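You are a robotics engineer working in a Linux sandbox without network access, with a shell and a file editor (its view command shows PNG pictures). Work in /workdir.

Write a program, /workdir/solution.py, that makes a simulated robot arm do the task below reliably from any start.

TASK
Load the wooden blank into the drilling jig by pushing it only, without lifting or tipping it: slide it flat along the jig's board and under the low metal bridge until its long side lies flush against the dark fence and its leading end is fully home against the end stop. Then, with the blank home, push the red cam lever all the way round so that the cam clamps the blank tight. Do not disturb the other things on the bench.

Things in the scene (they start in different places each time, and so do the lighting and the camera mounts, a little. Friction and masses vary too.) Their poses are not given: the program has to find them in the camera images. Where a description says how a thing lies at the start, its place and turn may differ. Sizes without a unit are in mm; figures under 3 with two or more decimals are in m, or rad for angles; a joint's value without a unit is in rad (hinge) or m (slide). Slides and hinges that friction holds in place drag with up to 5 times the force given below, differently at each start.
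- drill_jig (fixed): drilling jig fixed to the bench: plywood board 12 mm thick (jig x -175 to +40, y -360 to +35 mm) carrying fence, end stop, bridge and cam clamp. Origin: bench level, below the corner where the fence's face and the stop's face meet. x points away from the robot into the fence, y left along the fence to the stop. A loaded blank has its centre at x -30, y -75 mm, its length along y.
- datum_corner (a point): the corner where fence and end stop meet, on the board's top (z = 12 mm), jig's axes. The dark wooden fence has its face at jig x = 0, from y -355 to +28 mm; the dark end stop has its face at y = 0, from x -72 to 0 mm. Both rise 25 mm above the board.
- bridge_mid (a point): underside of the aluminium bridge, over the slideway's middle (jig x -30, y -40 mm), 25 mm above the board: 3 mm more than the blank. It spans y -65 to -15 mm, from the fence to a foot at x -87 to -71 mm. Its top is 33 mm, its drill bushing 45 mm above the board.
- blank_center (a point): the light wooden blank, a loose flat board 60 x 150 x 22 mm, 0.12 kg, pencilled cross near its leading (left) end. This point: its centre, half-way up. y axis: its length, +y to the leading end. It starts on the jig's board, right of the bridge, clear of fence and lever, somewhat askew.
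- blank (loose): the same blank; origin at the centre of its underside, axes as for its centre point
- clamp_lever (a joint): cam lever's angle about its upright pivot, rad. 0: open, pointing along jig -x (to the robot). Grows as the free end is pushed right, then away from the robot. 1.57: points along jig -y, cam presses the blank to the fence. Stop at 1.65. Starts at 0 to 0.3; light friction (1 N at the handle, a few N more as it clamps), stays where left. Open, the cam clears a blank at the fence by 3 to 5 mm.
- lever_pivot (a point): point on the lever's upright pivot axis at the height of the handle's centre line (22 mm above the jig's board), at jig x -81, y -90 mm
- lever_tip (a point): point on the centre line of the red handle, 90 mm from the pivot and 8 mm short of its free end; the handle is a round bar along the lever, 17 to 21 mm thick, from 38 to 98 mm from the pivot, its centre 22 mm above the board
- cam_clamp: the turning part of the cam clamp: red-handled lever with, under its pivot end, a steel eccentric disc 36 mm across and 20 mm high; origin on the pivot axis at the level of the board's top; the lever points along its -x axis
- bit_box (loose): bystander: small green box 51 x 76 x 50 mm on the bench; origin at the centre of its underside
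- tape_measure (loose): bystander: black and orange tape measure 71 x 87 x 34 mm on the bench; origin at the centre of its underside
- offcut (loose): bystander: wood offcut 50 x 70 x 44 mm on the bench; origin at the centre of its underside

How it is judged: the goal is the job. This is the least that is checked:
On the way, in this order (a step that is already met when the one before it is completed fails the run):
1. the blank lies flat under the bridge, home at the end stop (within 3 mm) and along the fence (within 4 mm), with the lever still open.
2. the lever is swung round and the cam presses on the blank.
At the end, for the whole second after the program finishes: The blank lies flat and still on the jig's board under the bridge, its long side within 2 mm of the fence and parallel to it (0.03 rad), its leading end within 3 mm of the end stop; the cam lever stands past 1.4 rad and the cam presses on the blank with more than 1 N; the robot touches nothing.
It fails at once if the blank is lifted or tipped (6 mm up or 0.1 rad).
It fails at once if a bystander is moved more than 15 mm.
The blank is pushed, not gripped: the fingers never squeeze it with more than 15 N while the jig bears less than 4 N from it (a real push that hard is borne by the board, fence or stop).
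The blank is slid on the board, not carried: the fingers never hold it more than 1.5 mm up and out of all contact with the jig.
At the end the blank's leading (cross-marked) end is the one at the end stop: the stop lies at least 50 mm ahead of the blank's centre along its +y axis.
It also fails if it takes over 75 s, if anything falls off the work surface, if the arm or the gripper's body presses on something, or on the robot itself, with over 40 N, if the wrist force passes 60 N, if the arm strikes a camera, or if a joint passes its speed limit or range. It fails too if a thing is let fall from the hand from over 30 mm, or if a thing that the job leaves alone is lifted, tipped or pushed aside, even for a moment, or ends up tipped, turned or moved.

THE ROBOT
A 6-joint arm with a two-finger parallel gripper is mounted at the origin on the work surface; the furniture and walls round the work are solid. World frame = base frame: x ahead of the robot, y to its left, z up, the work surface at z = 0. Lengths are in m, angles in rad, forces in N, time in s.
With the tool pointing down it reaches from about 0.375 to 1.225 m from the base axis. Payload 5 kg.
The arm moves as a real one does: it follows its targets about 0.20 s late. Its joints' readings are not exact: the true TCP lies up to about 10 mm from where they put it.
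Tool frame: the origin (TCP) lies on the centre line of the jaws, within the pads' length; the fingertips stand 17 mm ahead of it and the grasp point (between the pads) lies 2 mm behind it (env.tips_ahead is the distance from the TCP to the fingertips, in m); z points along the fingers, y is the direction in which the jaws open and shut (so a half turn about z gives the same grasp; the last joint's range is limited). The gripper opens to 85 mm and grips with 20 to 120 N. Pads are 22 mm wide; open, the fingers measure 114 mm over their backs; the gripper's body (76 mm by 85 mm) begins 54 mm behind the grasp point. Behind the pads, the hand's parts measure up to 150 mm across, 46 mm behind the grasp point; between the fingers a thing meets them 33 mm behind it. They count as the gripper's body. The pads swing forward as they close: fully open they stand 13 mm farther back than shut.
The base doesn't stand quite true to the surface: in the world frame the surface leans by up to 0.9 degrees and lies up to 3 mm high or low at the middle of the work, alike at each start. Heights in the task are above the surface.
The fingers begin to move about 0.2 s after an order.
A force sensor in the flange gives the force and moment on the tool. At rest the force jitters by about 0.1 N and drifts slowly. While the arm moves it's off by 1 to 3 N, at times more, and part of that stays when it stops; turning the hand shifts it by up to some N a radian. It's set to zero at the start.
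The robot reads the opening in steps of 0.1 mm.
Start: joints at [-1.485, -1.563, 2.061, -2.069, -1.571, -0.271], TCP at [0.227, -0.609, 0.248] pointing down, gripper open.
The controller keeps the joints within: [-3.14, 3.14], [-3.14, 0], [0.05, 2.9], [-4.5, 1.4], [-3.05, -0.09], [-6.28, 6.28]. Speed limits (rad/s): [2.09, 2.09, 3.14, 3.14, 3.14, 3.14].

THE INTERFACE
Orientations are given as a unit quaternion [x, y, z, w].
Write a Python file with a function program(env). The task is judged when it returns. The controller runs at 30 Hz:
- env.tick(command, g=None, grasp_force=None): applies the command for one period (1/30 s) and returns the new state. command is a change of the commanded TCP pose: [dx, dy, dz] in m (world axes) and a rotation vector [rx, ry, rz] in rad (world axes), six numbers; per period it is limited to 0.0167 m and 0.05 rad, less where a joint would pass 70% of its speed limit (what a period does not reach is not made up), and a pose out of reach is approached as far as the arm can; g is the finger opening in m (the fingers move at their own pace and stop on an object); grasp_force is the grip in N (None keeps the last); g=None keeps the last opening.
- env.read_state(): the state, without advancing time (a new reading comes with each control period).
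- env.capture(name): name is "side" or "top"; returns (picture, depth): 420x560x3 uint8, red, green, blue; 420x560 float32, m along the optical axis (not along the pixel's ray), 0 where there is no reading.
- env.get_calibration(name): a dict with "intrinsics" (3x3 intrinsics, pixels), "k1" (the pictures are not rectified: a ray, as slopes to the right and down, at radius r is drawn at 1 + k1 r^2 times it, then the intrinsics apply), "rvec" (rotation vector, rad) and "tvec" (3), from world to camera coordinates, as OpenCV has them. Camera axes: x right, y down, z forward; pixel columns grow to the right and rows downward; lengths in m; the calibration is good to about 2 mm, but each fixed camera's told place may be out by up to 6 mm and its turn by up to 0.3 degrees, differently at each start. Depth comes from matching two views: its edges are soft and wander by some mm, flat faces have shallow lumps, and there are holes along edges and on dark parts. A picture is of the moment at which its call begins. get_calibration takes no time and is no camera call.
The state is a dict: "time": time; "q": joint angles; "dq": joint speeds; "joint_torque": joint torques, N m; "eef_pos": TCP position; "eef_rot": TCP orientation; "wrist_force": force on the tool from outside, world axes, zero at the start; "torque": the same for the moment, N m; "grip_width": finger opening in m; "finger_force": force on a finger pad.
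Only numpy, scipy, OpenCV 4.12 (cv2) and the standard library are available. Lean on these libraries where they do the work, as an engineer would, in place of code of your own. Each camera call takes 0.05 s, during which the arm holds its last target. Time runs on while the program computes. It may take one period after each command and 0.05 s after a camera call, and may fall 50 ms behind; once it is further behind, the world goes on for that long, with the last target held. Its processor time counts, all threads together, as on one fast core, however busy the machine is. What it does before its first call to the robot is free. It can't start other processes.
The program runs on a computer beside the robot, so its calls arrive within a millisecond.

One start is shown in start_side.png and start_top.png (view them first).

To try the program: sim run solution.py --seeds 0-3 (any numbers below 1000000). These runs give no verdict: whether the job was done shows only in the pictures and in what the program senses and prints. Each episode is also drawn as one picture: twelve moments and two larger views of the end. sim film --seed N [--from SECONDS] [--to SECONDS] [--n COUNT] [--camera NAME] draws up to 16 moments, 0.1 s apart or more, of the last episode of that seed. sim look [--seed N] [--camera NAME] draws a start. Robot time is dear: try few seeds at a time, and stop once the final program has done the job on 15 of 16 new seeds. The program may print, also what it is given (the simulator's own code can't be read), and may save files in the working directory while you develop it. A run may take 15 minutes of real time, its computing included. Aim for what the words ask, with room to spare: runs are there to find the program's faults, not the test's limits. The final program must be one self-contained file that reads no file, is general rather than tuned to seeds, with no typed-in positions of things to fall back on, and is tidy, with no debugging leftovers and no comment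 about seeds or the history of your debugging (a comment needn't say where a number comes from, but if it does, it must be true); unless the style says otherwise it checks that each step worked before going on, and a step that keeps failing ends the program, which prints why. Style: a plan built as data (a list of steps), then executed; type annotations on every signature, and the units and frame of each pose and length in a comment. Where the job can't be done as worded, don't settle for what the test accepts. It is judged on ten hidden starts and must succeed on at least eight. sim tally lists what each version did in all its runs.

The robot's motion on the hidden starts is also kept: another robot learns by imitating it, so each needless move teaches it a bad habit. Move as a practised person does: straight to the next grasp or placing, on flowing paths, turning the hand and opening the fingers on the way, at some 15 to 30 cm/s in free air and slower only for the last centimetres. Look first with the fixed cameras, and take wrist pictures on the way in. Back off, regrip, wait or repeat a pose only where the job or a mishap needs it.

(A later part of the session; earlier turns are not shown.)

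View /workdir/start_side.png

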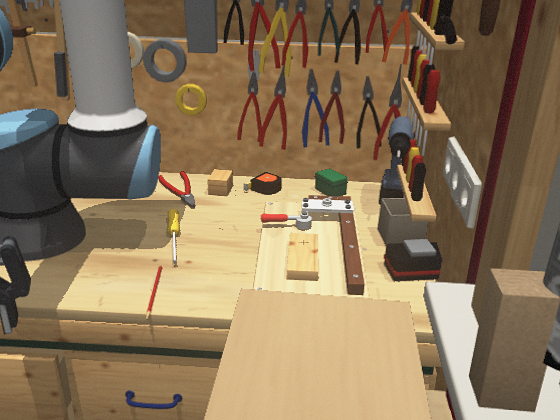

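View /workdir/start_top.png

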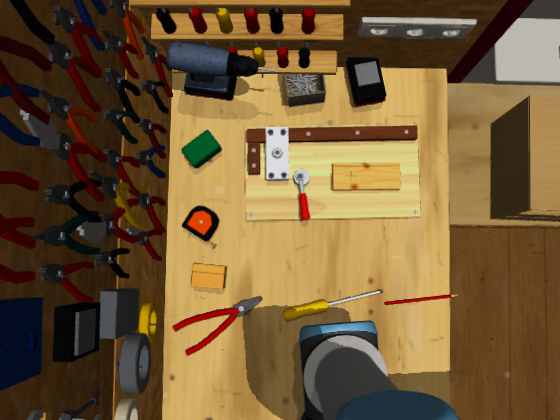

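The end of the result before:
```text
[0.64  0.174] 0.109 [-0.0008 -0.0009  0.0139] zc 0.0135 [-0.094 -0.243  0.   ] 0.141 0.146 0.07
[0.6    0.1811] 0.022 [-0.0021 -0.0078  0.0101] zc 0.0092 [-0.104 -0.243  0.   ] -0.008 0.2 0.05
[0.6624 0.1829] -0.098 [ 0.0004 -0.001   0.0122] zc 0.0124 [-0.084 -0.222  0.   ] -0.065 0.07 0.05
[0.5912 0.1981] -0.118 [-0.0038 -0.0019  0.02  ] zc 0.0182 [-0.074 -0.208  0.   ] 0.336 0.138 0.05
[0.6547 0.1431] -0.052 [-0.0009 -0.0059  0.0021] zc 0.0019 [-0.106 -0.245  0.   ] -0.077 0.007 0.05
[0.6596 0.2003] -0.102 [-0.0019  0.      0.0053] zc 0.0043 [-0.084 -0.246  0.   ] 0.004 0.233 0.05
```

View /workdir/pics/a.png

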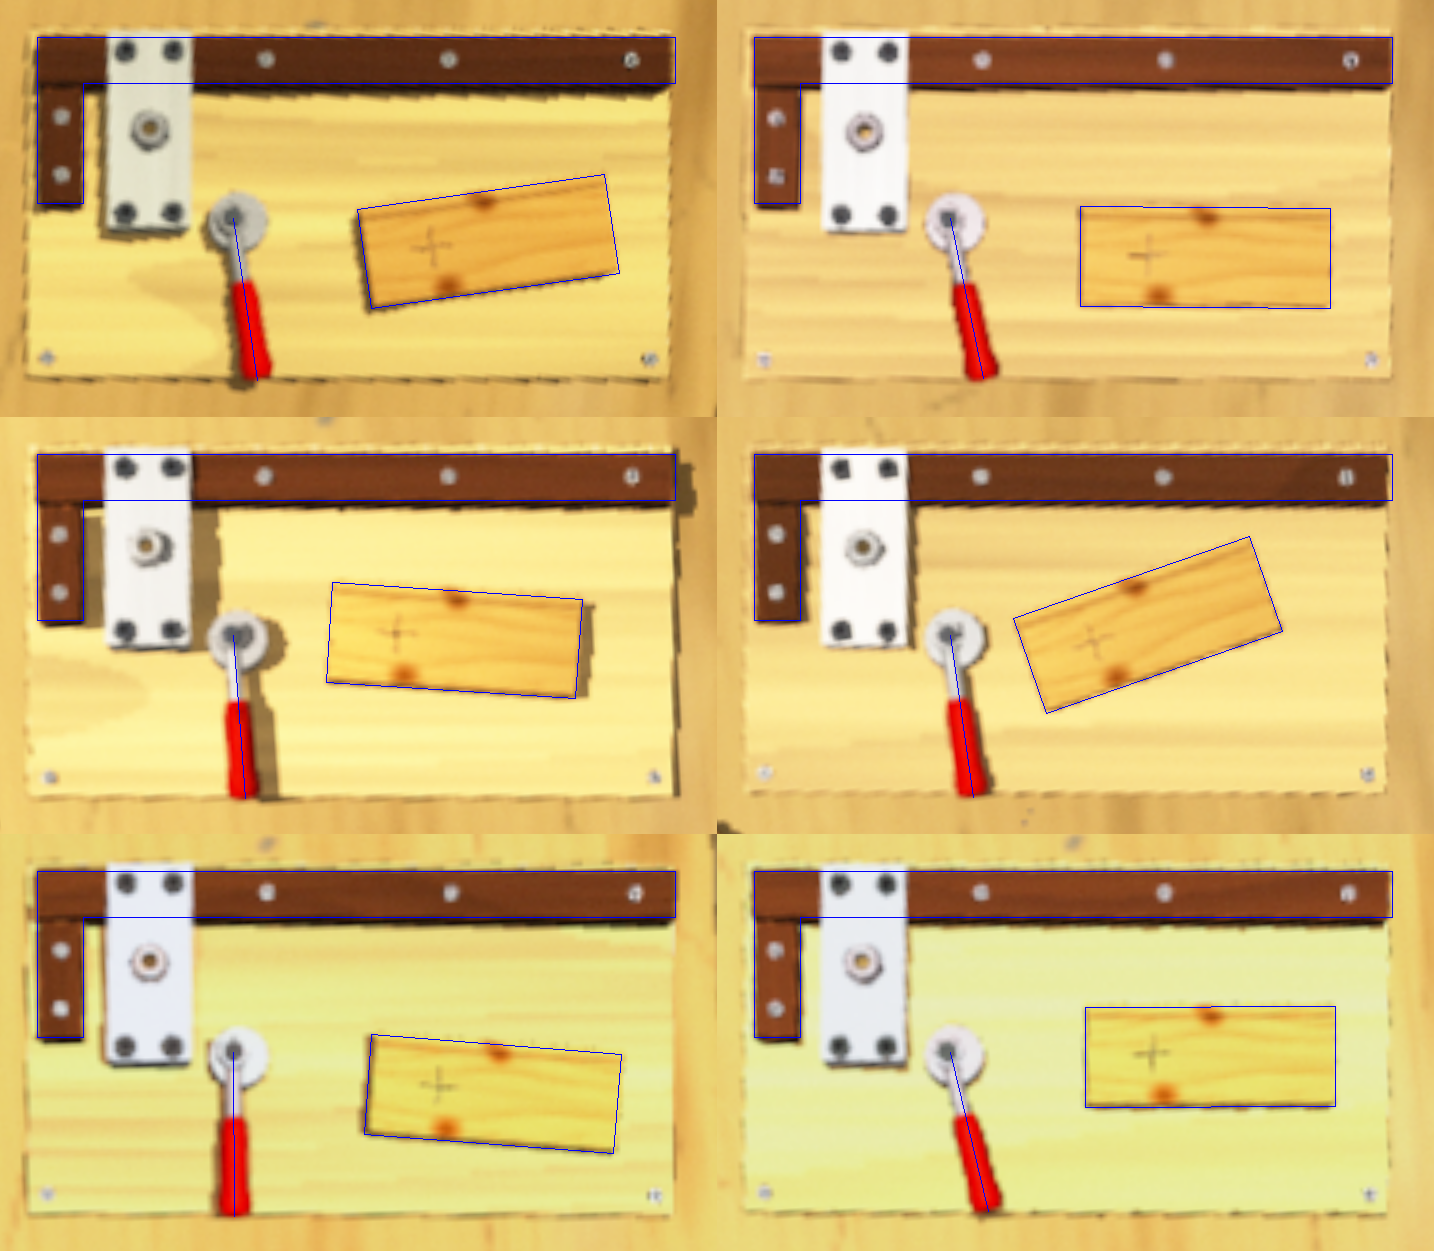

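```bash
cd /workdir; cat > exp1.py <<'E'

def program(env):
    import pickle,time
    v=View(env,'top');jig=find_jig(v);blank=find_blank(v,jig);lev=find_lever(v,jig)
    jig=replace(jig,board=np.array([0,0,.012]))
    b=jig.from_world(blank.to_world([0,0],0))[:2];phi=blank.yaw-jig.yaw
    s=env.read_state();log=[];pics={}
    def pose(s):
        m=Rotation.from_quat(s['eef_rot']).as_matrix()
        return np.r_[jig.from_world(s['eef_pos'])-[0,0,.017],np.arctan2(m[1,0],m[0,0])-jig.yaw]
    T=pose(s);tag=['']
    def go(p,g=None):
        nonlocal T,s
        d=p-T;s=env.tick(np.r_[turn(d[:2],jig.yaw),d[2],0,0,d[3]],g);T=p.copy()
        log.append((tag[0],s['time'],T,pose(s),F(),s['grip_width'],s['torque']))
    def F(): return np.r_[turn(s['wrist_force'][:2],-jig.yaw),s['wrist_force'][2]]
    def line(p,t,g=None):
        a=T.copy();n=int(t*30)
        for i in range(1,n+1):
            u=i/n;go(a+(np.array(p)-a)*(3*u*u-2*u**3),g)
    def guard(d,v,thr,mx):
        f0=F();d=np.array(d,float)
        for i in range(int(mx/v*30)):
            go(T+np.r_[d,0]*v/30)
            if -(F()-f0)@d[:3]/np.linalg.norm(d)>thr:break
        p=pose(s);print(tag[0],p.round(4),(F()-f0).round(1));
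        for i in range(10):go(np.r_[p[:3],T[3]])
        return p
    a=b+turn([-.030-.011-.02,0],phi)
    tag[0]='app';line([*a,.06,phi],3.2,.05);line([*a,.012,phi],.7);line(T,.3)
    pics['a']=env.capture('side'),env.capture('top')
    tag[0]='board';p=guard([0,0,-1],.012,4,.035);h=p[2]+.005
    line([*a,h,phi],.3)
    tag[0]='push';line([-.071-.02,b[1],h,0],1.5);line(T,.3)
    tag[0]='fence';p=guard([1,0,0],.012,8,.045);dx=p[0]+.071
    pics['b']=env.capture('side'),env.capture('top')
    tag[0]='round';line([p[0]-.012,b[1],h,0],.4);line([p[0]-.012,b[1]-.115,h,0],1,0);line([dx-.04,b[1]-.115,h+.004,0],.6)
    tag[0]='slide';line([dx-.034,-.185,h+.004,0],2);line(T,.3)
    tag[0]='stop';p=guard([0,1,0],.012,8,.05);dy=p[1]+.162
    pics['c']=env.capture('side'),env.capture('top')
    tag[0]='over';line([p[0],p[1]-.01,h+.055,0],.6)
    def at(t):
        n=np.array([np.sin(t),-np.cos(t)])
        return PIVOT+[dx,dy]+.078*lever_direction(t)-n*(.01+.011*abs(n[0])+.012*abs(n[1]))
    line([*at(lev-.2),h+.055,0],1);line([*at(lev-.2),h+.008,0],.7);line(T,.3)
    tag[0]='lever';t=lev-.2;f0=F()
    while t<1.85:
        t+=(.7 if t<1.2 else .15)/30;go(np.r_[at(t),h+.008,0])
        if -(F()-f0)[0]>20:break
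    print('lever',t,pose(s).round(4),F()-f0)
    tag[0]='leave';p=pose(s);line([p[0]-.015,p[1],p[2],0],.4);line([p[0]-.02,p[1],.1,0],.8);line(T,.4)
    sv=View(env,'side');tv=View(env,'top');pics['d']=env.capture('side'),env.capture('top')
    pickle.dump(dict(log=log,pics=pics,jig=(jig.origin,jig.yaw),cal={n:env.get_calibration(n) for n in('top','side')}),open(f'/workdir/data/e{time.time_ns()}.pkl','wb'))
E
(cat percep.py | sed 's/^from __future__.*//' ; cat exp1.py) > t1.py; sim run t1.py --seeds 0; ls pics
```

```text
seed 0: ran (27.94 s, 0.09 s of it while the program computed)
  peaks (forces smoothed over 0.04 s; joint_speed as a share of its limit): {'wrist_N': 57.33, 'joint_speed': 0.29}
  printed:
    board [-0.132  -0.2285  0.0004  0.3351] [-8.1  0.9 20.8]
    fence [-0.0698 -0.2083  0.0053  0.    ] [-9.5 -0.8  7.7]
    stop [-0.0328 -0.166   0.0094 -0.0002] [ -0.2 -11.1   0.5]
    lever 1.7360539529342849 [-0.093  -0.1738  0.0126  0.0004] [-20.41477756   9.1557716   11.06926273]
seed 0 drawn, picture: /workdir/pics/film_7_0.png
1 run
a.png
b.png
film_7_0.png
h.png
s.png
```

View /workdir/pics/film_7_0.png

```bash
cd /workdir; cat > pl.py <<'E'
import pickle,glob,numpy as np,cv2
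np.set_printoptions(suppress=True,linewidth=200)
d=pickle.load(open(sorted(glob.glob('data/e*.pkl'))[-1],'rb'));L=d['log']
for i,l in enumerate(L):
    near=any(L[j][0]!=l[0] and l[0] in('board','fence','stop','lever') for j in range(i,min(i+20,len(L))))
    if near or i%6==0: print(l[0],round(l[1],2),(l[2]*1000).round(1),(l[3]*1000).round(1),l[4].round(1),round(l[5]*1000,1))
ims=[np.hstack([cv2.resize(d['pics'][k][0][0][130:330,200:460,::-1],None,fx=2.5,fy=2.5),cv2.resize(d['pics'][k][1][0][80:280,200:460,::-1],None,fx=2.5,fy=2.5)]) for k in 'abcd']
cv2.imwrite('pics/a.png',np.vstack(ims))
E
python pl.py
```

View /workdir/pics/a.png

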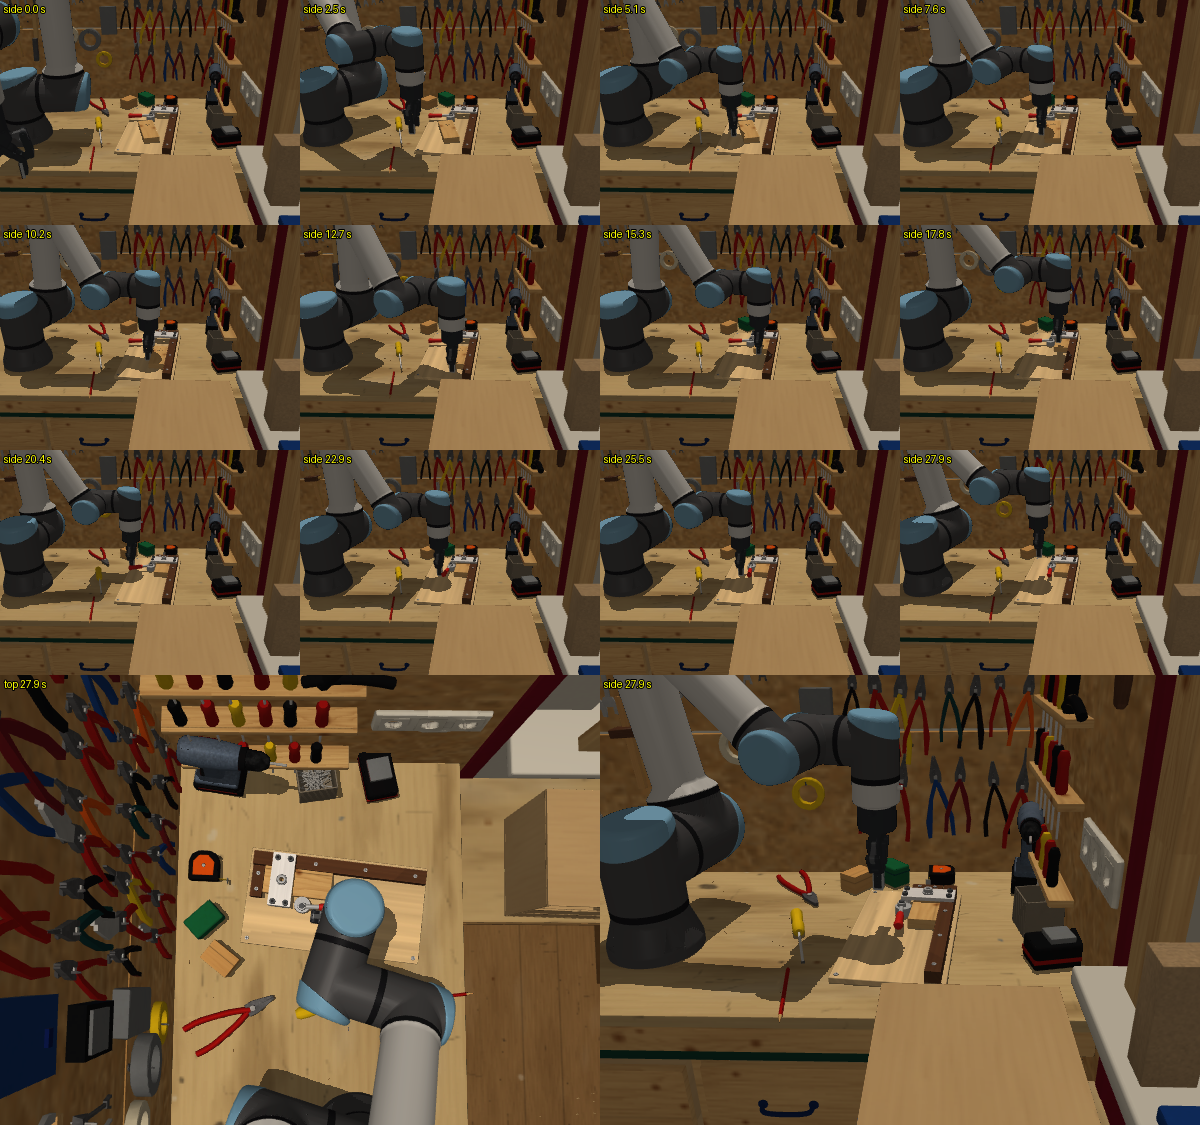

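```text
app 0.17 [ -267.1  -844.    219.3 -1096.3] [ -267.2  -844.3   219.4 -1096.7] [0.  0.2 0.1] 85.4
app 0.38 [ -265.1  -834.9   216.9 -1075. ] [ -266.8  -842.8   219.  -1093.2] [-0.6 -0.5  0.4] 82.0
app 0.57 [ -260.4  -813.4   211.3 -1025.1] [ -264.6  -832.4   216.3 -1069. ] [-1.   0.3 -1.4] 54.1
app 0.78 [-253.4 -781.4  203.1 -950.7] [ -259.7  -810.6   210.7 -1018.2] [-2.2 -0.3  0.2] 50.0
app 0.97 [-244.5 -740.7  192.5 -856. ] [-252.5 -778.4  202.4 -943.4] [-2.2 -0.4 -0.2] 50.0
app 1.18 [-234.  -693.1  180.2 -745.2] [-243.4 -737.6  191.9 -848.4] [-2.2 -1.  -0.2] 50.0
app 1.38 [-222.5 -640.3  166.6 -622.6] [-232.7 -689.9  179.6 -737.7] [-3.7  0.  -1.3] 50.0
app 1.57 [-210.2 -584.3  152.1 -492.3] [-221.  -637.1  166.  -615.3] [-4.9 -0.6  0.1] 50.0
app 1.77 [-197.5 -526.7  137.2 -358.4] [-208.5 -581.2  151.5 -485.2] [-5.9 -0.6 -0.2] 50.0
app 1.98 [-185.  -469.4  122.4 -225.3] [-195.8 -523.9  136.6 -352.1] [-6.3 -2.5 -0.1] 50.0
app 2.17 [-172.9 -414.3  108.1  -97.1] [-183.2 -467.   121.8 -219.7] [-8.3 -2.7 -0.3] 50.0
app 2.38 [-161.6 -363.    94.8   22.1] [-171.2 -412.4  107.6  -92.4] [-9.2 -3.8 -0.2] 50.0
app 2.58 [-151.7 -317.5   83.1  128. ] [-160.3 -361.7   94.5   25.6] [-9.  -4.9  0.2] 50.0
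app 2.77 [-143.3 -279.5   73.2  216.3] [-150.7 -316.8   82.8  130.1] [-9.  -4.6 -1.3] 50.0
app 2.98 [-137.  -250.8   65.8  283.1] [-142.8 -279.4   73.2  217. ] [-9.2 -5.6 -0.5] 50.0
app 3.17 [-133.2 -233.2   61.3  323.9] [-136.9 -251.5   66.   281.8] [-9.9 -6.3 -0.5] 50.0
app 3.38 [-132.1 -228.4   59.7  335.1] [-133.4 -234.7   61.6  320.8] [-9.8 -7.1 -0.5] 50.0
app 3.58 [-132.1 -228.4   47.6  335.1] [-132.2 -229.4   58.1  333. ] [-10.1  -6.8   0. ] 50.0
app 3.77 [-132.1 -228.4   27.6  335.1] [-131.9 -228.6   45.4  334.9] [-9.5 -7.6  0.4] 50.0
app 3.98 [-132.1 -228.4   13.2  335.1] [-132.  -228.5   27.   335.1] [-9.5 -7.1 -0.4] 50.0
app 4.17 [-132.1 -228.4   12.   335.1] [-132.2 -228.4   14.9  335. ] [-9.7 -6.7 -0.4] 50.0
board 4.47 [-132.1 -228.4   11.6  335.1] [-132.2 -228.4   12.1  335.1] [-9.5 -6.7 -0.8] 50.0
board 4.67 [-132.1 -228.4    9.2  335.1] [-132.1 -228.4   11.2  335.1] [-10.   -6.9  -0.7] 50.0
board 4.88 [-132.1 -228.4    6.8  335.1] [-132.1 -228.4    9.1  335.2] [-9.8 -7.2 -0.4] 50.0
board 5.08 [-132.1 -228.4    4.4  335.1] [-132.1 -228.4    6.7  335.1] [-9.6 -7.4 -0.3] 50.0
board 5.28 [-132.1 -228.4    2.   335.1] [-132.1 -228.4    4.3  335.2] [-9.9 -7.5  0.1] 50.0
board 5.47 [-132.1 -228.4   -0.4  335.1] [-132.1 -228.4    1.9  335.2] [-9.9 -7.1  0.1] 50.0
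board 5.64 [-132.  -228.5    0.4  335.1] [-131.9 -228.6    0.1  335.1] [-27.8  -3.9  40.1] 50.1
board 5.67 [-132.  -228.5    0.4  335.1] [-131.8 -228.7   -0.1  335. ] [-35.   -1.9  56.8] 50.1
board 5.71 [-132.  -228.5    0.4  335.1] [-131.8 -228.8   -0.   335. ] [-36.1  -1.1  56.5] 50.1
board 5.74 [-132.  -228.5    0.4  335.1] [-131.8 -228.7    0.1  335. ] [-32.3  -1.5  48. ] 50.1
board 5.78 [-132.  -228.5    0.4  335.1] [-131.8 -228.7    0.2  335.1] [-28.6  -2.5  38.6] 50.1
board 5.81 [-132.  -228.5    0.4  335.1] [-131.9 -228.7    0.2  335. ] [-25.1  -2.8  30.1] 50.1
board 5.84 [-132.  -228.5    0.4  335.1] [-131.9 -228.6    0.3  335.1] [-22.1  -4.1  24.6] 50.1
board 5.88 [-132.  -228.5    0.4  335.1] [-132.  -228.6    0.4  335.1] [-20.4  -4.7  20.6] 50.1
board 5.91 [-132.  -228.5    0.4  335.1] [-131.9 -228.6    0.4  335.1] [-18.8  -4.7  17.6] 50.1
board 5.94 [-132.  -228.5    0.4  335.1] [-132.  -228.6    0.5  335.1] [-17.6  -5.2  15.3] 50.1
board 5.97 [-132.  -228.5    0.5  335.1] [-132.  -228.6    0.4  335.1] [-17.   -5.3  14.3] 50.1
board 6.01 [-132.  -228.5    1.   335.1] [-132.  -228.6    0.5  335.1] [-16.5  -5.4  13.1] 50.1
board 6.04 [-132.1 -228.5    1.7  335.1] [-132.  -228.6    0.5  335.2] [-15.5  -5.7  11.2] 50.0
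board 6.08 [-132.1 -228.5    2.4  335.1] [-132.1 -228.5    0.6  335.2] [-13.4  -5.9   6.1] 50.0
board 6.11 [-132.1 -228.4    3.3  335.1] [-132.1 -228.5    0.7  335.2] [-9.8 -6.8 -0.5] 50.0
board 6.14 [-132.1 -228.4    4.1  335.1] [-132.1 -228.5    1.   335.1] [-9.6 -6.8 -0.5] 50.0
board 6.17 [-132.1 -228.4    4.7  335.1] [-132.1 -228.5    1.4  335.2] [-9.5 -6.8 -0.4] 50.0
board 6.21 [-132.1 -228.4    5.2  335.1] [-132.1 -228.5    1.8  335.1] [-9.4 -7.2 -0.6] 50.0
board 6.24 [-132.1 -228.4    5.4  335.1] [-132.1 -228.4    2.4  335.2] [-9.8 -6.8 -0.9] 50.0
push 6.28 [-132.1 -228.4    5.4  334.7] [-132.1 -228.5    3.   335.2] [-9.5 -6.8 -0.5] 50.0
push 6.47 [-129.4 -227.1    5.4  313.3] [-131.7 -228.2    5.   331.5] [-10.   -6.4   0.1] 50.0
push 6.67 [-123.8 -224.3    5.4  267.4] [-128.8 -226.8    5.3  307.8] [-10.2  -6.3  -0. ] 50.0
push 6.88 [-116.3 -220.7    5.4  206.4] [-123.2 -224.1    5.4  262. ] [-10.   -6.1   0. ] 50.0
push 7.08 [-108.1 -216.7    5.4  139.8] [-115.8 -220.5    5.4  201.9] [-9.9 -5.6  0.1] 50.0
push 7.28 [-100.5 -213.     5.4   77.1] [-107.9 -216.6    5.4  136.9] [-9.5 -5.4 -0. ] 50.0
push 7.47 [ -94.4 -210.     5.4   28. ] [-100.3 -213.     5.4   76.2] [-9.1 -4.6  0.1] 50.0
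push 7.67 [ -91.2 -208.5    5.4    1.9] [ -94.6 -210.1    5.4   29.4] [-9.6 -4.1  0.3] 50.0
push 7.88 [ -91.  -208.3    5.4    0. ] [ -91.7 -208.7    5.4    5.8] [-8.9 -3.8  0.4] 50.0
fence 8.07 [ -90.6 -208.3    5.4    0. ] [ -91.1 -208.4    5.4    0.8] [-8.8 -3.8  0.5] 50.0
fence 8.28 [ -88.2 -208.3    5.4    0. ] [ -90.2 -208.4    5.4    0.1] [-9.3 -3.9  0.6] 50.0
fence 8.47 [ -85.8 -208.3    5.4    0. ] [ -88.1 -208.3    5.3    0.1] [-9.3 -4.2  0.9] 50.0
fence 8.68 [ -83.4 -208.3    5.4    0. ] [ -85.7 -208.4    5.4    0. ] [-9.5 -4.2  0.2] 50.0
fence 8.88 [ -81.  -208.3    5.4    0. ] [ -83.3 -208.3    5.4   -0. ] [-9.6 -4.2 -0.1] 50.0
fence 9.07 [ -78.6 -208.3    5.4    0. ] [ -80.9 -208.3    5.4    0. ] [-9.9 -4.9  0.6] 50.0
fence 9.28 [ -76.2 -208.3    5.4    0. ] [ -78.5 -208.4    5.4   -0. ] [-9.8 -4.   1.5] 50.0
fence 9.47 [ -73.8 -208.3    5.4    0. ] [ -76.1 -208.4    5.4    0.1] [-9.2 -4.4  0.5] 50.0
fence 9.68 [ -71.4 -208.3    5.4    0. ] [ -73.7 -208.4    5.4   -0.1] [-9.8 -5.3  0.9] 50.0
fence 9.74 [ -70.6 -208.3    5.4    0. ] [ -72.9 -208.3    5.4    0. ] [-10.   -4.7   0.6] 50.0
fence 9.78 [ -70.2 -208.3    5.4    0. ] [ -72.5 -208.4    5.4   -0. ] [-9.7 -5.   0.8] 50.0
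fence 9.81 [ -69.8 -208.3    5.4    0. ] [ -72.1 -208.4    5.4   -0. ] [-9.4 -5.   0.9] 50.0
fence 9.84 [ -69.4 -208.3    5.4    0. ] [ -71.7 -208.4    5.4   -0. ] [-9.3 -4.7  1.3] 50.0
fence 9.88 [ -69.  -208.3    5.4    0. ] [ -71.3 -208.4    5.4    0.1] [-9.5 -4.4  0.9] 50.0
fence 9.91 [ -68.6 -208.3    5.4    0. ] [ -70.9 -208.3    5.4    0. ] [-9.7 -4.7  1.2] 50.0
fence 9.94 [ -68.2 -208.3    5.4    0. ] [ -70.5 -208.4    5.4   -0. ] [-9.4 -4.5  1. ] 50.0
fence 9.97 [ -67.8 -208.3    5.4    0. ] [ -70.1 -208.4    5.4   -0. ] [-11.1  -4.4   2.2] 50.0
fence 10.01 [ -67.4 -208.3    5.4    0. ] [ -69.8 -208.3    5.3    0. ] [-18.7  -4.7   8.2] 50.0
fence 10.04 [ -69.8 -208.3    5.3    0. ] [ -69.7 -208.3    5.2   -0.1] [-25.5  -4.7  16.6] 50.1
fence 10.07 [ -69.8 -208.3    5.3    0. ] [ -69.6 -208.4    5.1   -0.2] [-30.7  -4.5  23.2] 50.1
fence 10.11 [ -69.8 -208.3    5.3    0. ] [ -69.7 -208.4    5.1   -0.2] [-29.7  -3.9  23.8] 50.1
fence 10.14 [ -69.8 -208.3    5.3    0. ] [ -69.7 -208.4    5.1   -0.3] [-26.2  -3.9  20.3] 50.1
fence 10.18 [ -69.8 -208.3    5.3    0. ] [ -69.8 -208.4    5.2   -0.2] [-22.2  -4.4  16.3] 50.1
fence 10.21 [ -69.8 -208.3    5.3    0. ] [ -69.8 -208.4    5.3   -0.2] [-19.8  -4.6  12.7] 50.1
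fence 10.24 [ -69.8 -208.3    5.3    0. ] [ -69.8 -208.4    5.3   -0.2] [-17.5  -4.9  10.5] 50.1
fence 10.28 [ -69.8 -208.3    5.3    0. ] [ -69.9 -208.4    5.3   -0.1] [-15.9  -5.2   8.5] 50.1
fence 10.31 [ -69.8 -208.3    5.3    0. ] [ -69.9 -208.4    5.3   -0. ] [-14.9  -5.2   6.8] 50.1
fence 10.34 [ -69.8 -208.3    5.3    0. ] [ -69.9 -208.4    5.3   -0.1] [-14.1  -5.    6.2] 50.1
round 10.57 [ -72.9 -208.3    5.3    0. ] [ -70.1 -208.4    5.3   -0. ] [-9.3 -4.7  0.7] 50.0
round 10.78 [ -80.9 -208.3    5.4    0. ] [ -74.2 -208.4    5.4   -0. ] [-8.8 -4.2  0.2] 50.0
round 10.97 [ -81.8 -213.9    5.4    0. ] [ -80.1 -208.6    5.4   -0.1] [-8.3 -4.1 -0.6] 50.0
round 11.18 [ -81.8 -238.2    5.4    0. ] [ -81.6 -217.3    5.4    0.2] [-9.3 -3.5 -0.7] 31.7
round 11.38 [ -81.8 -271.6    5.4    0. ] [ -81.6 -241.3    5.4    0.2] [-8.5 -4.2 -0.1] 1.8
round 11.57 [ -81.8 -303.2    5.4    0. ] [ -81.5 -273.3    5.4    0. ] [-8.2 -4.1 -0.1] 0.0
round 11.78 [ -81.8 -321.9    5.4    0. ] [ -81.5 -303.     5.4   -0.1] [-8.3 -4.4 -0.1] 0.0
round 11.97 [ -76.4 -323.3    5.9    0. ] [ -81.5 -319.4    5.4   -0.3] [-8.7 -5.1 -0.7] 0.0
round 12.18 [ -56.8 -323.3    7.7    0. ] [ -73.6 -322.8    6.1   -0.2] [-9.4 -4.4 -1.2] 0.0
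round 12.38 [ -40.3 -323.3    9.2    0. ] [ -55.7 -323.4    7.9   -0. ] [-9.  -4.1 -0.2] 0.0
slide 12.57 [ -38.8 -321.6    9.4    0. ] [ -42.2 -323.4    9.2    0.1] [-8.2 -3.7  0.1] 0.0
slide 12.78 [ -38.4 -313.1    9.4    0. ] [ -39.1 -320.5    9.4   -0. ] [-8.5 -3.8 -0.5] 0.0
slide 12.97 [ -37.8 -299.1    9.4    0. ] [ -38.4 -311.7    9.4   -0.1] [-7.9 -5.  -0. ] 0.0
slide 13.18 [ -37.  -281.2    9.4    0. ] [ -37.7 -297.7    9.4   -0.1] [-9.5 -5.   0.1] -0.0
slide 13.38 [ -36.1 -261.1    9.4    0. ] [ -36.9 -279.9    9.4   -0.1] [-9.2 -4.3 -0.7] -0.0
slide 13.57 [ -35.2 -240.4    9.4    0. ] [ -36.  -260.     9.4   -0.1] [-8.8 -5.7 -0.6] -0.0
slide 13.78 [ -34.4 -220.9    9.4    0. ] [ -35.2 -239.6    9.3   -0. ] [-9.4 -4.9  0.5] -0.0
slide 13.97 [ -33.7 -204.1    9.4    0. ] [ -34.4 -220.4    9.3   -0. ] [-10.2  -4.9   1.2] -0.0
slide 14.18 [ -33.1 -191.7    9.4    0. ] [ -33.7 -204.1    9.3    0. ] [-9.4 -4.6  0.2] -0.0
slide 14.38 [ -32.8 -185.5    9.4    0. ] [ -33.2 -192.2    9.3    0.1] [-9.1 -5.1  0.1] -0.0
slide 14.57 [ -32.8 -185.     9.4    0. ] [ -32.9 -186.4    9.4    0.1] [-9.5 -5.2 -0. ] -0.0
stop 14.78 [ -32.8 -184.6    9.4    0. ] [ -32.9 -185.2    9.4    0.1] [-9.1 -5.1 -0.7] -0.0
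stop 14.97 [ -32.8 -182.2    9.4    0. ] [ -32.9 -184.2    9.4   -0.1] [-9.3 -5.  -0.6] -0.0
stop 15.18 [ -32.8 -179.8    9.4    0. ] [ -32.9 -182.1    9.3   -0.1] [-9.6 -5.2 -0. ] -0.0
stop 15.38 [ -32.8 -177.4    9.4    0. ] [ -32.9 -179.7    9.4   -0. ] [-8.9 -5.4 -0.7] -0.0
stop 15.57 [ -32.8 -175.     9.4    0. ] [ -32.9 -177.3    9.4    0. ] [-8.8 -5.6 -0.3] -0.0
stop 15.78 [ -32.8 -172.6    9.4    0. ] [ -32.9 -174.9    9.3   -0. ] [-8.4 -4.3 -1.3] -0.0
stop 15.97 [ -32.8 -170.2    9.4    0. ] [ -32.8 -172.5    9.4    0. ] [-9.  -3.7 -0.7] -0.0
stop 16.18 [ -32.8 -167.8    9.4    0. ] [ -32.8 -170.1    9.4    0.1] [-8.7 -4.5 -0.7] -0.0
stop 16.27 [ -32.8 -166.6    9.4    0. ] [ -32.8 -168.9    9.4   -0. ] [-8.6 -4.6 -0.2] -0.0
stop 16.31 [ -32.8 -166.2    9.4    0. ] [ -32.9 -168.5    9.4   -0.1] [-9.  -5.2 -0.3] -0.0
stop 16.34 [ -32.8 -165.8    9.4    0. ] [ -32.9 -168.1    9.4    0. ] [-8.9 -5.  -0.3] -0.0
stop 16.38 [ -32.8 -165.4    9.4    0. ] [ -32.8 -167.7    9.4   -0. ] [-9.4 -5.1 -0.5] -0.0
stop 16.41 [ -32.8 -165.     9.4    0. ] [ -32.9 -167.3    9.4    0.1] [-9.  -4.9 -0.6] -0.0
stop 16.44 [ -32.8 -164.6    9.4    0. ] [ -32.8 -167.     9.4   -0. ] [-9.  -4.9 -0.8] -0.0
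stop 16.48 [ -32.8 -164.2    9.4    0. ] [ -32.8 -166.5    9.4   -0.1] [-8.4 -4.2 -0.7] -0.0
stop 16.51 [ -32.8 -163.8    9.4    0. ] [ -32.8 -166.2    9.4   -0. ] [ -9.2 -10.9  -0.9] -0.0
stop 16.54 [ -32.8 -163.4    9.4    0. ] [ -32.8 -166.     9.4   -0.2] [ -9.7 -16.3  -0.5] -0.0
stop 16.57 [ -32.8 -166.     9.4    0. ] [ -32.9 -165.8    9.4   -0.3] [-10.2 -20.9  -0.3] -0.0
stop 16.61 [ -32.8 -166.     9.4    0. ] [ -32.8 -165.7    9.4   -0.4] [-10.5 -24.2  -0.3] -0.0
stop 16.64 [ -32.8 -166.     9.4    0. ] [ -32.8 -165.8    9.4   -0.6] [-11.  -22.5   0. ] -0.0
stop 16.68 [ -32.8 -166.     9.4    0. ] [ -32.7 -166.     9.5   -0.6] [-10.5 -20.   -0.3] -0.0
stop 16.71 [ -32.8 -166.     9.4    0. ] [ -32.8 -166.1    9.4   -0.5] [-10.2 -17.2  -0.3] -0.0
stop 16.74 [ -32.8 -166.     9.4    0. ] [ -32.8 -166.1    9.4   -0.5] [-10.1 -15.4  -0.6] -0.0
stop 16.77 [ -32.8 -166.     9.4    0. ] [ -32.8 -166.2    9.4   -0.5] [ -9.9 -13.6  -0.8] -0.0
stop 16.81 [ -32.8 -166.     9.4    0. ] [ -32.9 -166.2    9.4   -0.4] [-10.1 -12.1  -1.1] -0.0
stop 16.84 [ -32.8 -166.     9.4    0. ] [ -32.8 -166.3    9.5   -0.4] [ -9.3 -11.3  -1.1] -0.0
stop 16.88 [ -32.8 -166.     9.4    0. ] [ -32.8 -166.3    9.4   -0.4] [ -9.3 -10.6  -1. ] -0.0
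over 17.07 [ -32.8 -166.8   13.2    0. ] [ -32.8 -166.4    9.5   -0.2] [-9.2 -8.8 -1.3] -0.0
over 17.27 [ -32.8 -171.    34.9    0. ] [ -32.9 -167.4   16.4    0. ] [-7.8 -4.2 -1.1] 0.0
over 17.48 [ -32.8 -175.3   56.6    0. ] [ -32.7 -171.5   36.6    0. ] [-8.5 -3.8 -1.3] 0.0
over 17.68 [ -36.3 -173.    60.4    0. ] [ -32.6 -174.9   54.8   -0. ] [-8.9 -4.3 -0. ] 0.0
over 17.88 [ -59.5 -152.4   60.4    0. ] [ -39.4 -169.8   59.8   -0.2] [-7.5 -4.6 -1.1] 0.0
over 18.07 [ -94.5 -121.3   60.4    0. ] [ -62.7 -149.1   60.5   -0.2] [-8.  -3.9 -0.1] 0.0
over 18.27 [-129.6  -90.2   60.4    0. ] [ -96.4 -118.9   60.6   -0.1] [-7.9 -4.4 -0.4] 0.0
over 18.48 [-152.8  -69.6   60.4    0. ] [-129.5  -89.6   60.5    0.1] [-8.5 -3.5 -0.7] 0.0
over 18.68 [-156.3  -66.6   57.8    0. ] [-150.3  -71.6   60.4    0.3] [-8.8 -3.3  0. ] 0.0
over 18.88 [-156.3  -66.6   41.9    0. ] [-155.3  -67.3   55.4    0.1] [-8.3 -4.4  0.1] 0.0
over 19.07 [-156.3  -66.6   22.7    0. ] [-156.   -66.7   40.1   -0. ] [-8.8 -4.8 -0.2] 0.0
over 19.27 [-156.3  -66.6   13.4    0. ] [-156.2  -66.6   22.9   -0. ] [-8.8 -4.2 -0.7] 0.0
over 19.48 [-156.3  -66.6   13.4    0. ] [-156.3  -66.6   14.9   -0.1] [-8.5 -4.  -0.5] 0.0
lever 19.68 [-158.   -72.6   13.4    0. ] [-156.3  -66.9   13.5   -0.1] [-8.2 -3.2  0.2] 0.0
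lever 19.88 [-160.4  -82.3   13.4    0. ] [-158.2  -73.4   13.4    0. ] [-9.3 -4.  -0.7] 0.0
lever 20.07 [-161.6  -92.6   13.4    0. ] [-160.3  -82.9   13.5    0.1] [-6.4 -0.5 -0.7] -0.0
lever 20.27 [-161.4 -103.2   13.4    0. ] [-161.2  -93.1   13.5    0.1] [-7.  -2.  -0.6] -0.0
lever 20.48 [-159.6 -114.    13.4    0. ] [-160.9 -103.7   13.5    0.1] [-5.2 -0.3 -0.5] -0.0
lever 20.68 [-156.2 -124.8   13.4    0. ] [-159.  -114.5   13.5    0. ] [-7.3 -0.9 -0.5] -0.0
lever 20.88 [-151.1 -135.2   13.4    0. ] [-155.6 -125.2   13.4    0.1] [-7.9 -1.2 -0.2] -0.0
lever 21.07 [-144.3 -145.    13.4    0. ] [-150.5 -135.5   13.4    0.1] [-8.  -0.9 -0. ] -0.0
lever 21.27 [-135.9 -153.8   13.4    0. ] [-143.7 -145.1   13.4    0.1] [-8.9 -0.4 -0. ] -0.0
lever 21.48 [-128.8 -159.5   13.4    0. ] [-135.4 -153.8   13.3    0.1] [-9.4 -1.2 -0.1] -0.0
lever 21.68 [-126.6 -161.    13.4    0. ] [-129.4 -158.8   13.3   -0. ] [-9.4 -1.3 -0.8] -0.0
lever 21.88 [-124.3 -162.4   13.4    0. ] [-126.7 -160.9   13.3    0.1] [-9.9 -2.  -0.2] -0.0
lever 22.07 [-122.  -163.8   13.4    0. ] [-124.4 -162.3   13.3    0.1] [-10.   -1.    0.1] -0.0
lever 22.27 [-119.6 -165.1   13.4    0. ] [-122.  -163.7   13.3    0.1] [-10.3  -0.9  -0.3] -0.0
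lever 22.48 [-117.2 -166.3   13.4    0. ] [-119.7 -165.    13.3    0.1] [-9.5 -0.1  0.1] -0.0
lever 22.68 [-114.7 -167.4   13.4    0. ] [-117.3 -166.1   13.2    0.2] [-10.5  -0.3  -0.3] -0.0
lever 22.88 [-112.2 -168.5   13.4    0. ] [-114.9 -167.2   13.2    0.2] [-11.3   2.2   0.5] -0.0
lever 23.07 [-109.6 -169.4   13.4    0. ] [-112.5 -168.2   13.2    0.3] [-11.4   1.1   1.2] -0.0
lever 23.27 [-107.  -170.3   13.4    0. ] [-110.  -169.1   13.1    0.3] [-12.7   2.8   0.4] -0.0
lever 23.48 [-104.4 -171.1   13.4    0. ] [-107.4 -170.    13.1    0.3] [-12.7   2.7   0.9] -0.0
lever 23.68 [-101.7 -171.8   13.4    0. ] [-104.8 -170.7   13.1    0.3] [-14.3   2.9   1.4] -0.0
lever 23.88 [ -99.5 -172.5   13.4    0. ] [-102.3 -171.4   13.     0.2] [-13.1   2.7   1.8] -0.0
lever 24.07 [ -97.5 -173.    13.4    0. ] [-100.1 -172.1   13.     0.2] [-12.8   3.1  -1.5] -0.0
lever 24.24 [ -95.8 -173.5   13.4    0. ] [ -98.4 -172.6   13.     0.2] [-12.5   2.3  -0.6] -0.0
lever 24.27 [ -95.4 -173.5   13.4    0. ] [ -98.1 -172.6   13.     0.3] [-13.6   3.2  -0.4] -0.0
lever 24.31 [ -95.1 -173.6   13.4    0. ] [ -97.8 -172.7   12.9    0.4] [-15.2   3.5   0.5] -0.0
lever 24.34 [ -94.7 -173.7   13.4    0. ] [ -97.5 -172.8   12.9    0.3] [-13.5   1.8   1. ] -0.0
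lever 24.38 [ -94.4 -173.8   13.4    0. ] [ -97.1 -172.9   12.9    0.2] [-12.8   1.9   0.7] -0.0
lever 24.41 [ -94.1 -173.9   13.4    0. ] [ -96.7 -173.    13.     0.3] [-13.3   2.1  -0.3] -0.0
lever 24.44 [ -93.7 -173.9   13.4    0. ] [ -96.4 -173.1   12.9    0.3] [-14.1   2.3  -0.1] -0.0
lever 24.48 [ -93.4 -174.    13.4    0. ] [ -96.2 -173.1   12.9    0.3] [-15.6   3.1   0.2] -0.0
lever 24.51 [ -93.  -174.1   13.4    0. ] [ -95.9 -173.2   12.9    0.3] [-16.7   3.7   1.3] -0.0
lever 24.54 [ -92.7 -174.2   13.4    0. ] [ -95.5 -173.3   12.9    0.3] [-13.9   1.8   0.6] -0.0
lever 24.57 [ -92.3 -174.2   13.4    0. ] [ -95.1 -173.4   13.     0.3] [-13.    1.7  -1.1] -0.0
lever 24.61 [ -92.  -174.3   13.4    0. ] [ -94.7 -173.5   12.9    0.2] [-13.3   2.2  -0.9] -0.0
lever 24.64 [ -91.6 -174.4   13.4    0. ] [ -94.4 -173.6   12.9    0.3] [-14.7   2.7  -0.8] -0.0
lever 24.68 [ -91.3 -174.4   13.4    0. ] [ -94.1 -173.6   12.9    0.3] [-15.7   3.3   0.1] -0.0
lever 24.71 [ -90.9 -174.5   13.4    0. ] [ -93.9 -173.7   12.8    0.2] [-17.4   3.5   0.7] -0.0
lever 24.74 [ -90.6 -174.6   13.4    0. ] [ -93.5 -173.7   12.8    0.3] [-17.    3.9   1.8] -0.0
lever 24.77 [ -90.2 -174.6   13.4    0. ] [ -93.2 -173.7   12.8    0.3] [-21.9   5.7   4. ] -0.0
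lever 24.81 [ -89.9 -174.7   13.4    0. ] [ -93.1 -173.7   12.7    0.4] [-25.3   5.5   7.4] -0.0
lever 24.84 [ -89.5 -174.7   13.4    0. ] [ -93.  -173.8   12.6    0.4] [-28.2   5.7  11.3] -0.0
leave 24.88 [ -89.9 -174.7   13.3    0. ] [ -92.9 -173.8   12.5    0.4] [-32.8   5.6  14.8] -0.0
leave 25.07 [-101.1 -174.1   12.9    0. ] [ -93.6 -173.9   12.6    0.5] [-15.7   4.2   3.2] -0.0
leave 25.27 [-108.1 -173.8   13.     0. ] [-101.7 -174.1   12.9    0.1] [-8.6 -4.3  0.2] 0.0
leave 25.48 [-109.1 -173.8   30.5    0. ] [-107.3 -173.8   15.6   -0.1] [-8.5 -4.  -1. ] 0.0
leave 25.68 [-110.8 -173.8   61.7    0. ] [-109.1 -173.8   34.    -0. ] [-8.8 -4.1 -0.6] 0.0
leave 25.88 [-112.5 -173.8   90.2    0. ] [-110.6 -173.8   63.3   -0. ] [-8.8 -4.3 -0.1] 0.0
leave 26.07 [-113.  -173.8  100.     0. ] [-111.9 -173.8   89.     0. ] [-8.2 -4.3  0.3] 0.0
leave 26.27 [-113.  -173.8  100.     0. ] [-112.7 -173.8   98.5   -0. ] [-9.  -4.4 -0.7] 0.0
```

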